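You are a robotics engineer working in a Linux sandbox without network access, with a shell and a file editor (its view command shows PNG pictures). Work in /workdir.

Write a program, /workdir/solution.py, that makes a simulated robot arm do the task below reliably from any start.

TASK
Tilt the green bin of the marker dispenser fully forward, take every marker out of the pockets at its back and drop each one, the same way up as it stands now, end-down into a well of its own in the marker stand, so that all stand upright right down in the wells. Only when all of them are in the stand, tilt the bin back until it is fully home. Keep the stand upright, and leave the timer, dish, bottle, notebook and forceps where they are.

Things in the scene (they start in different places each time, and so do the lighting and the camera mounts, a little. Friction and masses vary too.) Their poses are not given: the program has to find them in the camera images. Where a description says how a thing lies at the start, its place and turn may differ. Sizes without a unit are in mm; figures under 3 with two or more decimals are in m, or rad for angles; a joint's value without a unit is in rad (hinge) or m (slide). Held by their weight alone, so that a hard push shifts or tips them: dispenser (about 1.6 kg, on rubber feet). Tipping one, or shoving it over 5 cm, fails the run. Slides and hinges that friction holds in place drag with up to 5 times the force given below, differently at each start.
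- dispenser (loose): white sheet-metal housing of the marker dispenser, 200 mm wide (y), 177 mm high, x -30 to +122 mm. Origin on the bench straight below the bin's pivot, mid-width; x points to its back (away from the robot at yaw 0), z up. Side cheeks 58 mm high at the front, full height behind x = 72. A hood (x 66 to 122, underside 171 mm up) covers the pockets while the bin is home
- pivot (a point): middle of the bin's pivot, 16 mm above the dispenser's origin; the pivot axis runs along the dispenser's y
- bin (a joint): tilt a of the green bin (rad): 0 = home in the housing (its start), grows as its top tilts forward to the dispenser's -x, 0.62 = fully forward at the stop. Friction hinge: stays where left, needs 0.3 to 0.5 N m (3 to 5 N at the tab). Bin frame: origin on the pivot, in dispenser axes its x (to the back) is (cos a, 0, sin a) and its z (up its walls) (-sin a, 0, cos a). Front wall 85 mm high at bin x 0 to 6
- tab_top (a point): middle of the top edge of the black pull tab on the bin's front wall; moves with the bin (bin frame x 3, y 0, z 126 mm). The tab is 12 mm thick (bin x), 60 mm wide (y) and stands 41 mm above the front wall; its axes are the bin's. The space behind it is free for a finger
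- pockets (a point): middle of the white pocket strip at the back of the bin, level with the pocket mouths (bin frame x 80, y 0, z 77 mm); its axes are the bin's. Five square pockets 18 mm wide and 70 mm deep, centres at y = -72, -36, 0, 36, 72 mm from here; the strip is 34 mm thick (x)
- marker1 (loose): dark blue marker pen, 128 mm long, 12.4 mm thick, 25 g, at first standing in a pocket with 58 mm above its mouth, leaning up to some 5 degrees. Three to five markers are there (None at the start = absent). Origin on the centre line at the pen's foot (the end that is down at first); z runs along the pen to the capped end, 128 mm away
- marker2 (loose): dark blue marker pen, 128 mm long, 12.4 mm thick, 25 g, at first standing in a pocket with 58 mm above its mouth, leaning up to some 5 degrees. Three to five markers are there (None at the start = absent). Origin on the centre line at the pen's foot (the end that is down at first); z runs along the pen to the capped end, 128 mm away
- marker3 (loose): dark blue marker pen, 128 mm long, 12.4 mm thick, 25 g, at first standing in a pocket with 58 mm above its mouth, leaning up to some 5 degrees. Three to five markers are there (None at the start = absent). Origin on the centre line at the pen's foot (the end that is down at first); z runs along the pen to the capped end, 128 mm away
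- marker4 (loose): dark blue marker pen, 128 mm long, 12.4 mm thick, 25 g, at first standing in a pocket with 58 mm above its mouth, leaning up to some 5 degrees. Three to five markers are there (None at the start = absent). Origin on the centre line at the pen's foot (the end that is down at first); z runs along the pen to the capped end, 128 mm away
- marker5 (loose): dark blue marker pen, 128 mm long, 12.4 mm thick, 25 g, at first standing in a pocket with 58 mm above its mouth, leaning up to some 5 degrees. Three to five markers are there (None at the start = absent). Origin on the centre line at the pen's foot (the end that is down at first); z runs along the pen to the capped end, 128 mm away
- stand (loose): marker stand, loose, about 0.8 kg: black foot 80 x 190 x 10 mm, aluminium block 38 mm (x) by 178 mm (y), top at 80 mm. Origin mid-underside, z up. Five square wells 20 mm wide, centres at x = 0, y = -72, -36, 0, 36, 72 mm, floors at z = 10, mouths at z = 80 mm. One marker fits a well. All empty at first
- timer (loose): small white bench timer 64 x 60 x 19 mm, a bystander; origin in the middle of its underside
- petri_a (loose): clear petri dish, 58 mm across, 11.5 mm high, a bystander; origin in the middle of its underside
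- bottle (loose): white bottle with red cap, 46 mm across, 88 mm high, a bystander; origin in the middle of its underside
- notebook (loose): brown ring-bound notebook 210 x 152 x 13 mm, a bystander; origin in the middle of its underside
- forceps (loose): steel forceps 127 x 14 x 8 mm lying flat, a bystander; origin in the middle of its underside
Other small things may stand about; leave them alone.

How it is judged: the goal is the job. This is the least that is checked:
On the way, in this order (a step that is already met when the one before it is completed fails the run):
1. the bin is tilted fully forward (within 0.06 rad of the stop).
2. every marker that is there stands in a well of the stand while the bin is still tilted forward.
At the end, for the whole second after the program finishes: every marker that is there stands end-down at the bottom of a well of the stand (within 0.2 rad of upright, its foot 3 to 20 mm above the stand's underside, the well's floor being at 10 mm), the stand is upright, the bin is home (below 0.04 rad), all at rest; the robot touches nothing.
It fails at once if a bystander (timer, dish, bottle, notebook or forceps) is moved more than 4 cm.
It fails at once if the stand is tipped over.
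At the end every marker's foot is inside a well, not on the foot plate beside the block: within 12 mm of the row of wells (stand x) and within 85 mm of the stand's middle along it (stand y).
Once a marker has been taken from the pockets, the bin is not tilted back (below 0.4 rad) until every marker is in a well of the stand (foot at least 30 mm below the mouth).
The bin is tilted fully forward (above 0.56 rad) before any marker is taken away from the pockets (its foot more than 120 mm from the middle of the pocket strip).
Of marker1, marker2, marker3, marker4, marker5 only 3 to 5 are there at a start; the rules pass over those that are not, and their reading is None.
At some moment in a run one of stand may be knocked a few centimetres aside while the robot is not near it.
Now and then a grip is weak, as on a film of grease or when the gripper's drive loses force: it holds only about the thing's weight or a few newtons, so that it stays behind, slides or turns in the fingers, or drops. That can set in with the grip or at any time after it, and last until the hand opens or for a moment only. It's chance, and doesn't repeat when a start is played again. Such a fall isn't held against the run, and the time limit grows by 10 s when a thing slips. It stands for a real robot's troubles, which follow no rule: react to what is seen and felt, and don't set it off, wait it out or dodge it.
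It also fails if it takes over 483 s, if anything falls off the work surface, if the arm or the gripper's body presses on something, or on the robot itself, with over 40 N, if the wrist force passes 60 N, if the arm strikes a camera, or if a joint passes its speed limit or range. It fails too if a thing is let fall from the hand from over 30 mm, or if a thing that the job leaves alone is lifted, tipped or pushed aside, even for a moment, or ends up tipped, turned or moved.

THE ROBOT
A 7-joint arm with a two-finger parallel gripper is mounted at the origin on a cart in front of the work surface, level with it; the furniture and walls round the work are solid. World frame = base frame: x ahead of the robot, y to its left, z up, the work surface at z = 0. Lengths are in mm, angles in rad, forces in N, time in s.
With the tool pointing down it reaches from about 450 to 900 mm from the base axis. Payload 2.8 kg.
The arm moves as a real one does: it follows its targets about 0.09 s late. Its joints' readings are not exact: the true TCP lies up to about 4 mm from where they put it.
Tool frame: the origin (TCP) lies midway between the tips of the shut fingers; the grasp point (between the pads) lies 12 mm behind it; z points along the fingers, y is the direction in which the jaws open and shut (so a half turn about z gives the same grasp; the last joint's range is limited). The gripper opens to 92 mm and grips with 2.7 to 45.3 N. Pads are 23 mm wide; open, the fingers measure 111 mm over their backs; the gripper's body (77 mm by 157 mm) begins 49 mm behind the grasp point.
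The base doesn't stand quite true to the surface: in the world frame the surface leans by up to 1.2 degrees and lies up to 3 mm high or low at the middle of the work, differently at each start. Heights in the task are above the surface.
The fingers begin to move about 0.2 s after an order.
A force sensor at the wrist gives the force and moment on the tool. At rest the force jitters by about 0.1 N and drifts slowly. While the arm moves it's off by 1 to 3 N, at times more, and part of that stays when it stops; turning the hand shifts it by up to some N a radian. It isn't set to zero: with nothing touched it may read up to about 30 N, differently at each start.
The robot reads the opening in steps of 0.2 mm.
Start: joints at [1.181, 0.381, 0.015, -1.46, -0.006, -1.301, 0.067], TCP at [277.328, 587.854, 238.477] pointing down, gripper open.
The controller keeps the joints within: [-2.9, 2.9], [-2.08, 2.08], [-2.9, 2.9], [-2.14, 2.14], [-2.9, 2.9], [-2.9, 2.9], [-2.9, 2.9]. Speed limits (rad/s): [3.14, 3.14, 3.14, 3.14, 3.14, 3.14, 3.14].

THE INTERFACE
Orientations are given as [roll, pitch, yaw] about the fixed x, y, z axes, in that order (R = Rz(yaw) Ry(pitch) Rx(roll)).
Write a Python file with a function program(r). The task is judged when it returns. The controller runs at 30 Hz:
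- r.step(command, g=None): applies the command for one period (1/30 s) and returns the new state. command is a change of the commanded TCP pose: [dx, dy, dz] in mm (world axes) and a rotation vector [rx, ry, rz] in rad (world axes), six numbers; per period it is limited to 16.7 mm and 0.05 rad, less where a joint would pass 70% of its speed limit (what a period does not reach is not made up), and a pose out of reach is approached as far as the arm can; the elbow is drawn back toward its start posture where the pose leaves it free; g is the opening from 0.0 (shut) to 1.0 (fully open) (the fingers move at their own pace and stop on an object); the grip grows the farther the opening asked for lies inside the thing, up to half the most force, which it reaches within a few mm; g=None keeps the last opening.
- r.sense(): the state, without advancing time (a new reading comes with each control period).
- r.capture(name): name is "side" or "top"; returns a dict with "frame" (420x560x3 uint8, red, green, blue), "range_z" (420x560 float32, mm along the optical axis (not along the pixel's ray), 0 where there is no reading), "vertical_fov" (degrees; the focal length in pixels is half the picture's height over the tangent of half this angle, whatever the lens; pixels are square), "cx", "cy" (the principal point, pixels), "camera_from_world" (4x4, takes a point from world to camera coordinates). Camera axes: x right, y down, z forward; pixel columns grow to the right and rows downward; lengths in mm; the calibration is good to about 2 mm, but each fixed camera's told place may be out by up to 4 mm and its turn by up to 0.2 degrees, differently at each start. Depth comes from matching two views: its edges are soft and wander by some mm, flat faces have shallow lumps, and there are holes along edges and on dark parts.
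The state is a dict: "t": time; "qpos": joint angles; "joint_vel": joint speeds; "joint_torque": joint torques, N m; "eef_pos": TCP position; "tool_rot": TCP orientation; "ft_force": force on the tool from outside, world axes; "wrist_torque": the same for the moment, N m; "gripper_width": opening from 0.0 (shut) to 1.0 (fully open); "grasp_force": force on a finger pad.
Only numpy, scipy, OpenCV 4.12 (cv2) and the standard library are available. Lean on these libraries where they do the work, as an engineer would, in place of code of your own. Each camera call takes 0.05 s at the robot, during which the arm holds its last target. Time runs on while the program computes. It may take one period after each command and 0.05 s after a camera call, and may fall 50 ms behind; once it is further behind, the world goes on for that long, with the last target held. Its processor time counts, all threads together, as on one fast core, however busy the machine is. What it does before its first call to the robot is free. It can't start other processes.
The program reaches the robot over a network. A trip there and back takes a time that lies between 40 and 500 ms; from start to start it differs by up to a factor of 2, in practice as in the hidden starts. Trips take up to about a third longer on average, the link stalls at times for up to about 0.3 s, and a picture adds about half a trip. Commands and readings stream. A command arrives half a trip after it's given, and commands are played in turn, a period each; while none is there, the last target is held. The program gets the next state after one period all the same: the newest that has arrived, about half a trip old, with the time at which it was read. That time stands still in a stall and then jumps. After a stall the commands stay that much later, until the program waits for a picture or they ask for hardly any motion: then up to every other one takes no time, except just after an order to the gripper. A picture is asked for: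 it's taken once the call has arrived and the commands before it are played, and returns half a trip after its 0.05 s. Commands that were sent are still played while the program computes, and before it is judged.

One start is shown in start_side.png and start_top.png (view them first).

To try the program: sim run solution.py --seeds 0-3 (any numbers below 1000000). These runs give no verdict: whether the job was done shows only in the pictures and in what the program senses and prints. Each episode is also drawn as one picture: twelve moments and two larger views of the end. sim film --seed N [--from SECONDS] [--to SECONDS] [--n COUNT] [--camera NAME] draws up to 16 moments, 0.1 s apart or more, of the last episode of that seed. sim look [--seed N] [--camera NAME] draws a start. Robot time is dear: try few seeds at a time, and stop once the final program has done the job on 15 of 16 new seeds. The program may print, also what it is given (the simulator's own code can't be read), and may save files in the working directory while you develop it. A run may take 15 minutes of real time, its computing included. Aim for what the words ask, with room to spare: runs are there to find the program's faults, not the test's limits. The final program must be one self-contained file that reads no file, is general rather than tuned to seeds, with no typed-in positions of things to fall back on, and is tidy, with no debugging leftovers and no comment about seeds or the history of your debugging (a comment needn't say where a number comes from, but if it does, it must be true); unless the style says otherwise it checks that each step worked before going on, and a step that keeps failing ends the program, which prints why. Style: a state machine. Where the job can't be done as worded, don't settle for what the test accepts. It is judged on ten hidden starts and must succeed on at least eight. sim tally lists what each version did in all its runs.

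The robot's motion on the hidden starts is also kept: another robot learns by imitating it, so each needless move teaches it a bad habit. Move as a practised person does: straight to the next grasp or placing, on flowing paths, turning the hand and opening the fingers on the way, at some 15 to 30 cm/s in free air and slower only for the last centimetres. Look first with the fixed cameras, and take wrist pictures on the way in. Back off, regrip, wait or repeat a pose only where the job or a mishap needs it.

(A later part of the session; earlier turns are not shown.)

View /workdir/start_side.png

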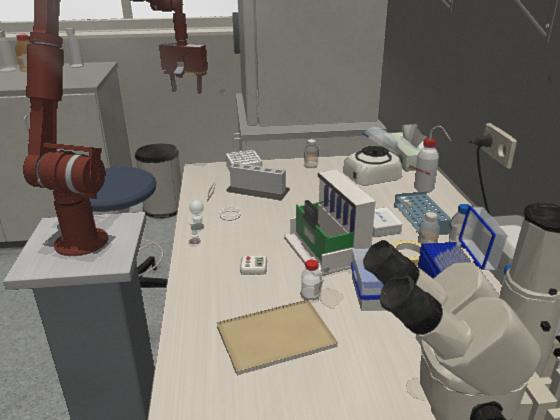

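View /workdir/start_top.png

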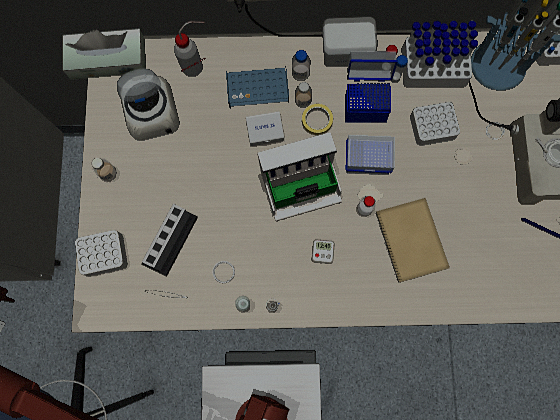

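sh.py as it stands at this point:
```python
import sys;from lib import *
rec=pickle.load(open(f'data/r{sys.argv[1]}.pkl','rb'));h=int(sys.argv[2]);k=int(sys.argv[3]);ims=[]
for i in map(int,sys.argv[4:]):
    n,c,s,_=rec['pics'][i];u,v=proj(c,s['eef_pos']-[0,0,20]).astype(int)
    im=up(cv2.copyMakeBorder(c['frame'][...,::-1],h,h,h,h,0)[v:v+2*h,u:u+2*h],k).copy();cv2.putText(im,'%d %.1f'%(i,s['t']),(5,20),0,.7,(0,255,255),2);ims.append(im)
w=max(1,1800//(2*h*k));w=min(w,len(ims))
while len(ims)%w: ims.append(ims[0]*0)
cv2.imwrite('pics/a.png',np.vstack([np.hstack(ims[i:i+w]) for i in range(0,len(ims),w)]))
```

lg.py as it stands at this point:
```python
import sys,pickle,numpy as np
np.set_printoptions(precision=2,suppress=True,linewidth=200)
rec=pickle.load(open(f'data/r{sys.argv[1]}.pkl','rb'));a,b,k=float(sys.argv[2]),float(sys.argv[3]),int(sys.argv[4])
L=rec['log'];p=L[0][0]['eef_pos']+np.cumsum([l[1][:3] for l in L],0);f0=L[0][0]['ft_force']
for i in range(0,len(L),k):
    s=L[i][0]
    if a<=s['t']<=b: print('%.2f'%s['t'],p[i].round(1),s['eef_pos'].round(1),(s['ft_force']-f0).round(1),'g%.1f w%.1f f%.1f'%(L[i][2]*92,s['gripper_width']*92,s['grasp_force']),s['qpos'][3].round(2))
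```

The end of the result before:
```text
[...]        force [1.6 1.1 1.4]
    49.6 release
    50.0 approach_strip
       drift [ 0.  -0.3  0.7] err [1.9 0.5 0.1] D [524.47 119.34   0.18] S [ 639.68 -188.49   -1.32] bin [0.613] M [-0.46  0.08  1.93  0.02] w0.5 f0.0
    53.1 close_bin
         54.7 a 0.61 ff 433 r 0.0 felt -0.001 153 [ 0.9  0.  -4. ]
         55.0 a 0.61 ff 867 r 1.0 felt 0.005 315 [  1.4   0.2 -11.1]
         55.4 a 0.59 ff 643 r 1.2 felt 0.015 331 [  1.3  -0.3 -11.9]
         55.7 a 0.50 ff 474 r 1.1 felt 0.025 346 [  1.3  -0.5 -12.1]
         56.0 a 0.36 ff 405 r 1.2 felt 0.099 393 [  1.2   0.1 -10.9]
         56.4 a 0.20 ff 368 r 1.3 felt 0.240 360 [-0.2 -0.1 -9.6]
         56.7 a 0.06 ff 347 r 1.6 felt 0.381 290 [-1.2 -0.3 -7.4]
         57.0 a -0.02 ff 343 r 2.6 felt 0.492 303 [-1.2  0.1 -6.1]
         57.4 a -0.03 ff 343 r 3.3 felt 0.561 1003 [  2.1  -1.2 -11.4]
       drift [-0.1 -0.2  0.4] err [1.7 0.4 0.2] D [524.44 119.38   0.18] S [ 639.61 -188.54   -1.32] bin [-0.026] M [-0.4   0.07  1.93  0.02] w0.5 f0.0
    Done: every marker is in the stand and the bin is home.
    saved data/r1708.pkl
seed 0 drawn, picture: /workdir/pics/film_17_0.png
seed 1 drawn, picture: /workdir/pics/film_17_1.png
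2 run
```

View /workdir/pics/film_17_0.png

```bash
cd /workdir; python3 sh.py 1708 60 5 7 8 17 18 21 22; cp pics/a.png pics/b.png;  python3 sh.py 1706 60 5 7 8 10 11 17 18; python3 lg.py 1706 22 33.5 3
```

View /workdir/pics/a.png

View /workdir/pics/b.png

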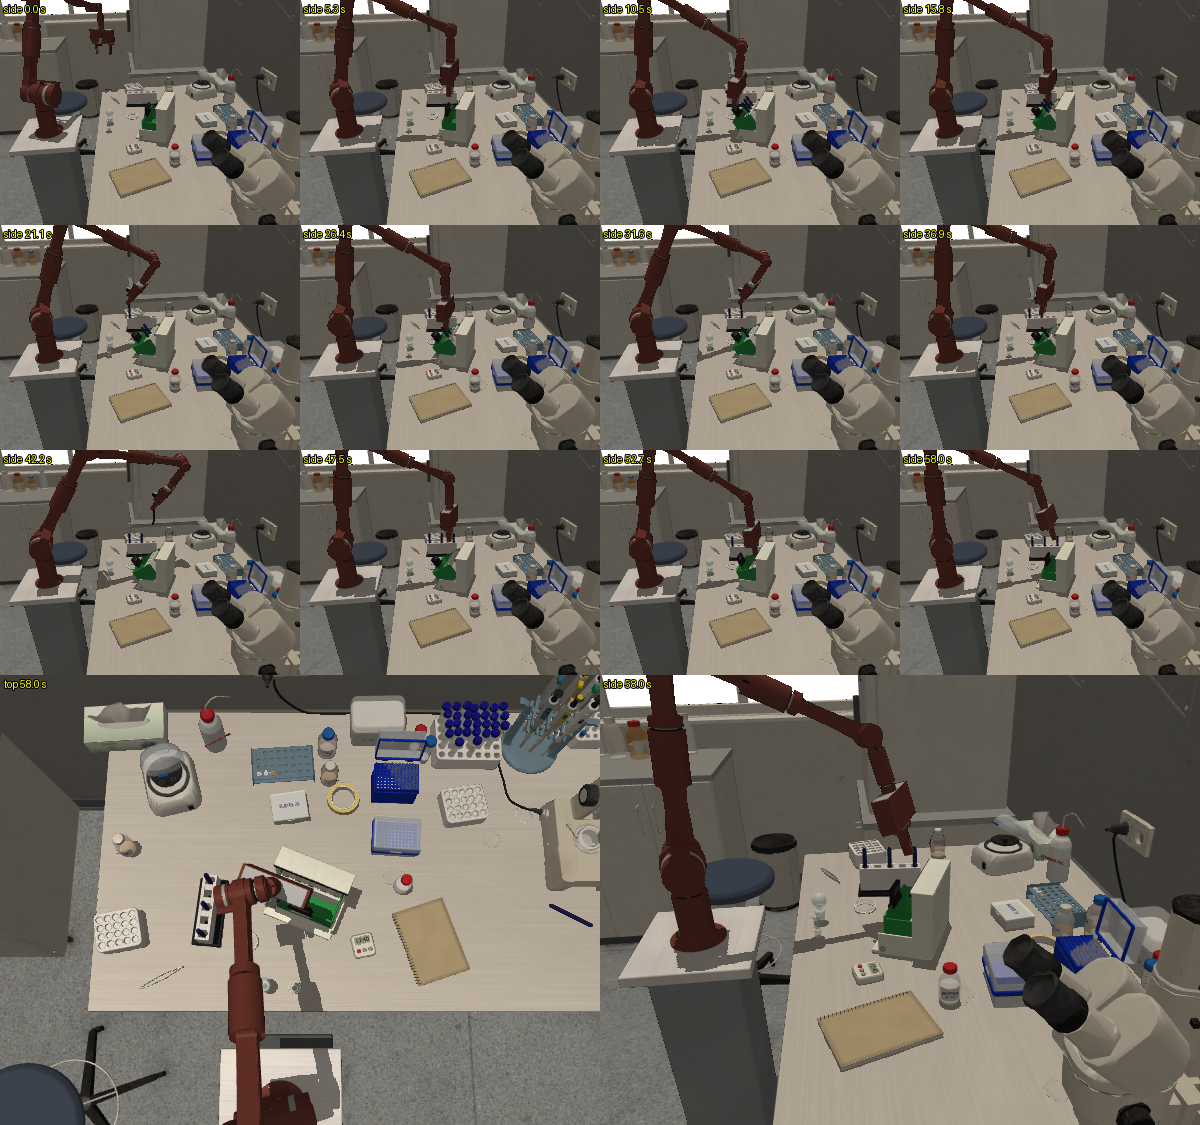

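```text
22.08 [416.4 262.6 113.4] [419.2 260.4 111.1] [ 0.7 -1.2 -0.7] g26.5 w11.8 f22.6 -1.74
22.18 [416.5 262.7 123.4] [419.2 260.4 111.1] [ 0.7 -1.1 -1. ] g26.5 w11.8 f22.6 -1.74
22.27 [416.7 262.8 140.9] [419.2 260.4 111. ] [ 0.5 -1.2 -0.7] g26.5 w16.1 f0.0 -1.74
22.38 [416.9 262.9 160.9] [419.2 260.4 111. ] [ 0.9 -1.  -0.6] g26.5 w25.2 f0.0 -1.74
22.48 [417.3 262.4 180.5] [419.2 260.4 111. ] [ 0.7 -1.3 -0.6] g26.5 w26.3 f0.0 -1.74
22.58 [419.  256.4 195.7] [418.3 260.1 112.1] [ 0.6 -1.1 -1.3] g26.5 w26.5 f0.0 -1.74
22.66 [423.4 239.2 202.3] [417.2 259.6 118.1] [ 0.1 -1.3 -1.4] g26.5 w26.5 f0.0 -1.74
22.77 [429.6 214.4 203. ] [418.2 259.8 137.6] [ 0.7 -1.8 -1.2] g26.5 w26.5 f0.0 -1.73
22.85 [436.2 188.2 202.6] [418.9 259.9 152.7] [ 1.5 -0.8 -1.3] g26.5 w26.5 f0.0 -1.71
22.95 [442.7 162.  202.2] [419.4 259.7 172.6] [-0.1 -0.5 -0.6] g26.5 w26.5 f0.0 -1.7
23.07 [449.3 135.8 201.9] [420.6 256.4 192.2] [-0.2 -0.1  0.9] g26.5 w26.5 f0.0 -1.68
23.18 [455.8 109.6 201.5] [426.  239.9 202.1] [-0.5  0.1 -0.4] g26.5 w26.5 f0.0 -1.68
23.27 [462.4  83.4 201.1] [432.2 218.  204.2] [ 0.3 -1.4 -0.2] g26.5 w26.5 f0.0 -1.69
23.38 [469.   57.2 200.7] [439.9 187.4 204.1] [ 0.8 -1.4 -0.3] g26.5 w26.5 f0.0 -1.71
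23.45 [475.5  31.1 200.4] [444.3 169.8 203.9] [ 0.2 -1.2 -0.2] g26.5 w26.5 f0.0 -1.73
23.53 [482.1   4.9 200. ] [449.8 148.  203.7] [ 1.2 -0.1 -1.4] g26.5 w26.5 f0.0 -1.74
23.68 [488.4 -20.4 199.1] [458.9 112.1 203.3] [-1.3 -0.9 -0.5] g26.5 w26.5 f0.0 -1.76
23.77 [493.1 -39.2 194.6] [465.5  85.9 202.9] [ 1.2 -0.3  0.9] g26.5 w26.5 f0.0 -1.78
23.87 [495.1 -47.  184.4] [471.6  61.8 202.6] [ 0.9 -1.  -0. ] g26.5 w26.5 f0.0 -1.79
23.98 [495.3 -47.9 172.8] [478.7  33.5 202.2] [ 2.  -2.3 -0.1] g26.5 w26.5 f0.0 -1.81
24.06 [495.3 -47.9 164. ] [484.2  11.6 201.9] [ 0.5 -0.8 -0.9] g26.5 w26.5 f0.0 -1.82
24.06 [495.3 -47.9 156.8] [484.2  11.6 201.9] [ 0.5 -0.8 -0.9] g26.5 w26.5 f0.0 -1.82
24.06 [495.3 -47.9 149.8] [484.2  11.6 201.9] [ 0.5 -0.8 -0.9] g26.5 w26.5 f0.0 -1.82
24.38 [495.3 -47.9 143.2] [497.5 -51.3 189.5] [ 0.6 -1.9 -0.8] g26.5 w26.5 f0.0 -1.87
24.45 [495.2 -47.9 138.7] [497.9 -50.9 187.6] [ 0.5 -2.2 -0. ] g26.5 w26.5 f0.0 -1.87
24.57 [495.2 -47.9 137.1] [499.1 -48.7 185. ] [ 1.5 -1.7  1.4] g26.5 w26.5 f0.0 -1.87
24.68 [495.2 -47.9 136.9] [498.7 -49.4 174.5] [ 0.8 -1.1  0.3] g26.5 w26.5 f0.0 -1.89
24.77 [495.2 -47.9 136.9] [498.2 -49.4 165.5] [ 0.6 -1.3 -0.2] g10.4 w26.5 f0.0 -1.9
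24.85 [495.2 -47.9 136.9] [498.1 -49.9 159.1] [ 1.2 -1.5 -0.1] g10.4 w26.5 f0.0 -1.9
24.96 [495.2 -47.9 136.9] [498.1 -49.9 151.3] [ 0.9 -1.   0. ] g10.4 w26.5 f0.0 -1.91
25.91 [494.8 -47.7 137.6] [498.1 -50.1 137. ] [ 0.9 -1.3  0.6] g10.4 w11.8 f22.6 -1.93
25.96 [491.9 -46.6 141.9] [498.1 -50.1 137. ] [ 0.9 -1.5  0.5] g10.4 w11.8 f22.6 -1.93
26.10 [485.6 -44.2 151.4] [498.1 -50.1 137. ] [ 1.  -1.4  0.8] g10.4 w11.8 f22.6 -1.93
26.21 [477.6 -41.2 163.4] [498.1 -50.1 137. ] [ 1.1 -1.4  0.6] g10.4 w11.8 f22.6 -1.93
26.28 [469.5 -38.1 175.7] [498.1 -50.1 137. ] [ 1.  -1.3  0.8] g10.4 w11.8 f22.6 -1.93
26.38 [461.4 -35.  187.9] [498. -50. 137.] [ 2.1 -1.8  0.2] g10.4 w11.8 f22.6 -1.93
26.50 [453.9 -32.2 201.2] [494.2 -50.1 142. ] [ 2.1 -1.3  0.1] g10.4 w11.8 f22.6 -1.93
26.60 [448.9 -30.3 219.2] [487.3 -48.7 151.7] [ 1.  -1.9  0.4] g10.4 w11.8 f22.6 -1.93
26.68 [447.6 -28.  241.8] [481.2 -44.4 162. ] [ 1.2 -0.9  0.2] g10.4 w11.8 f22.6 -1.94
26.80 [448.6 -18.5 259.8] [472.1 -39.5 176.7] [ 0.5 -1.9  0.4] g10.4 w11.8 f22.6 -1.94
26.91 [451.1   1.6 268.1] [463.6 -36.6 189.2] [ 1.1 -0.5 -0.6] g10.4 w11.8 f22.6 -1.95
26.92 [454.3  26.7 271.6] [462.9 -36.4 190.2] [ 1.  -0.9 -0.4] g10.4 w11.8 f22.6 -1.95
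26.92 [457.7  52.  274.5] [462.9 -36.4 190.2] [ 1.  -0.9 -0.4] g10.4 w11.8 f22.6 -1.95
27.19 [461.2  77.2 277. ] [446.4 -30.8 235.6] [-0.5 -1.4  1.5] g10.4 w11.8 f22.6 -1.91
27.31 [464.9 102.3 279.3] [449.4 -28.5 247.4] [ 3.2 -1.4 -0.9] g10.4 w11.8 f22.6 -1.89
27.41 [468.7 127.4 281.3] [447.8 -27.6 251.3] [ 0.7 -1.7 -1.4] g10.4 w11.8 f22.6 -1.89
27.49 [472.5 152.4 283. ] [448.2 -22.4 262.1] [ 0.9 -3.6  1.4] g10.4 w11.8 f22.6 -1.86
27.58 [476.5 177.3 284.4] [452.8  -1.  268.9] [ 0.7 -0.9  0.2] g10.4 w11.8 f22.6 -1.82
27.71 [480.5 202.2 285.5] [457.4  31.8 273.2] [ 0.7 -1.   0.3] g10.4 w11.8 f22.6 -1.77
27.80 [484.5 226.3 286.2] [460.5  57.  275.7] [ 1.5  0.6 -0.3] g10.4 w11.8 f22.6 -1.73
27.89 [487.5 244.4 286.6] [463.8  79.8 277.9] [ 1.6 -2.1 -0.6] g10.4 w11.8 f22.6 -1.69
27.99 [488.8 252.1 286.7] [467.6 104.9 280.1] [ 1.1 -1.2 -0.5] g10.4 w11.8 f22.6 -1.65
28.08 [488.9 253.1 286.7] [471.1 127.8 282. ] [ 1.9 -1.6 -0.2] g10.4 w11.8 f22.6 -1.61
28.20 [488.9 253.1 286.7] [475.7 157.  283.8] [ 0.1 -1.1 -1. ] g10.4 w11.8 f22.6 -1.55
29.93 [488.9 253.1 286.4] [491.8 250.8 286.8] [ 0.7 -1.3 -1.2] g10.4 w11.8 f22.6 -1.39
30.02 [488.6 253.3 283.1] [491.8 250.8 286.8] [ 0.6 -1.2 -1.2] g10.4 w11.8 f22.6 -1.39
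30.12 [487.7 253.8 273.3] [491.8 250.8 286.9] [ 0.7 -1.1 -1.1] g10.4 w11.8 f22.6 -1.39
30.15 [486.4 254.5 258.5] [491.8 250.8 286.9] [ 0.6 -1.5 -1. ] g10.4 w11.8 f22.6 -1.39
30.15 [485.6 255.1 241.2] [491.8 250.8 286.9] [ 0.6 -1.5 -1. ] g10.4 w11.8 f22.6 -1.39
30.41 [485.3 255.4 222. ] [491.9 251.1 286.8] [ 0.8 -1.6 -1. ] g10.4 w11.8 f22.6 -1.39
30.52 [485.2 255.7 202.2] [492.7 251.5 285.9] [ 0.8 -1.5 -0.9] g10.4 w11.8 f22.6 -1.39
30.62 [485.1 255.9 185.6] [492.8 251.1 283.4] [ 0.3 -1.8 -0.7] g10.4 w11.8 f22.6 -1.39
30.71 [485.  256.  176.2] [492.6 250.2 276. ] [ 0.1 -1.1 -0.5] g10.4 w11.8 f22.6 -1.41
30.80 [485. 256. 173.] [491.9 249.6 264.2] [ 0.4 -1.2 -0.7] g10.4 w11.8 f22.6 -1.43
30.93 [485.  256.  171.1] [489.7 251.9 244.7] [ 0.8 -1.5 -0.4] g10.4 w11.8 f22.6 -1.47
31.02 [485.  256.1 169.3] [488.5 254.2 227.4] [ 1.  -1.7 -1.5] g10.4 w11.8 f22.6 -1.49
31.12 [485.  256.1 167.5] [488.4 254.1 209.4] [ 0.8 -1.8 -1.2] g10.4 w11.8 f22.6 -1.51
31.23 [485.  256.1 165.7] [488.2 254.1 190.3] [ 1.7 -1.  -1.2] g10.4 w11.8 f22.6 -1.53
31.27 [485.  256.1 163.7] [488.1 254.  183.7] [ 0.8 -0.4 -2.1] g10.4 w11.8 f22.6 -1.54
31.42 [485.  256.2 160.1] [488.1 253.8 174.5] [ 0.8 -1.4 -1.1] g10.4 w11.8 f22.6 -1.55
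31.50 [484.9 256.2 153.4] [488.2 253.7 172.6] [ 0.6 -1.1 -0.7] g10.4 w11.8 f22.6 -1.55
31.59 [484.9 256.3 144.7] [488.1 253.6 170.9] [ 0.6 -1.2 -0.8] g10.4 w11.8 f22.6 -1.55
31.72 [484.8 256.5 135.7] [488.1 253.4 168.4] [ 0.8 -0.9 -0.9] g10.4 w11.8 f22.6 -1.55
31.82 [484.8 256.6 126.7] [487.9 253.8 166.5] [ 1.2 -1.1 -0.6] g10.4 w11.8 f22.6 -1.55
31.82 [484.8 256.7 117.7] [487.9 253.8 166.5] [ 1.2 -1.1 -0.6] g10.4 w11.8 f22.6 -1.55
32.00 [484.7 256.8 109.4] [487.6 254.5 162.1] [ 0.8 -1.1 -0.7] g10.4 w11.8 f22.6 -1.56
32.11 [484.7 256.8 103.9] [487.7 254.5 156.1] [ 0.8 -1.  -0.7] g10.4 w11.8 f22.6 -1.56
32.21 [484.7 256.9 102.1] [487.6 254.4 147.9] [ 0.9 -1.3 -0.8] g10.4 w11.8 f22.6 -1.57
32.33 [484.7 256.9 102. ] [487.6 254.3 137.4] [ 0.6 -1.9 -1.5] g26.5 w11.8 f22.6 -1.58
32.42 [484.7 256.9 102. ] [487.6 254.3 129.1] [ 0.5 -1.3 -0.5] g26.5 w11.8 f22.6 -1.58
32.48 [484.7 256.9 102. ] [487.6 254.3 123.9] [ 0.9 -1.   0.1] g26.5 w11.8 f22.6 -1.59
32.61 [484.7 256.9 102. ] [487.5 254.4 112.3] [ 0.6 -1.7 -0.6] g26.5 w11.8 f22.6 -1.59
32.71 [484.7 256.9 103.1] [486.9 254.8 106.9] [ 1.2 -1.4  6.5] g26.5 w11.8 f22.6 -1.6
32.82 [484.7 256.9 104.7] [487.6 254.3 106.8] [ 0.7 -1.8 12.4] g26.5 w11.8 f22.6 -1.6
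32.88 [484.8 256.9 108.1] [487.9 254.  106.7] [ 0.3 -1.9 12.4] g26.5 w11.8 f22.6 -1.6
33.01 [484.9 256.9 117.8] [487.7 254.4 106.7] [ 0.2 -2.2 13. ] g26.5 w11.8 f22.7 -1.6
33.12 [485.1 256.9 132. ] [488.6 253.3 102.3] [ 1.2 -1.2 -1.2] g26.5 w23.3 f0.0 -1.6
33.23 [485.4 256.9 147. ] [487.6 254.6 101.8] [ 1.4 -1.3 -0.8] g26.5 w26.2 f0.0 -1.6
33.33 [485.6 257.  162. ] [487.1 254.8 102. ] [ 1.3 -1.2 -0.6] g26.5 w26.5 f0.0 -1.6
33.42 [485.9 257.  176.9] [486.4 254.7 102.4] [ 1.  -1.2 -0.4] g26.5 w26.5 f0.0 -1.6
Traceback (most recent call last):
  File "/workdir/sh.py", line 4, in <module>
    n,c,s,_=rec['pics'][i];u,v=proj(c,s['eef_pos']-[0,0,20]).astype(int)
            ~~~~~~~~~~~^^^
IndexError: list index out of range
```

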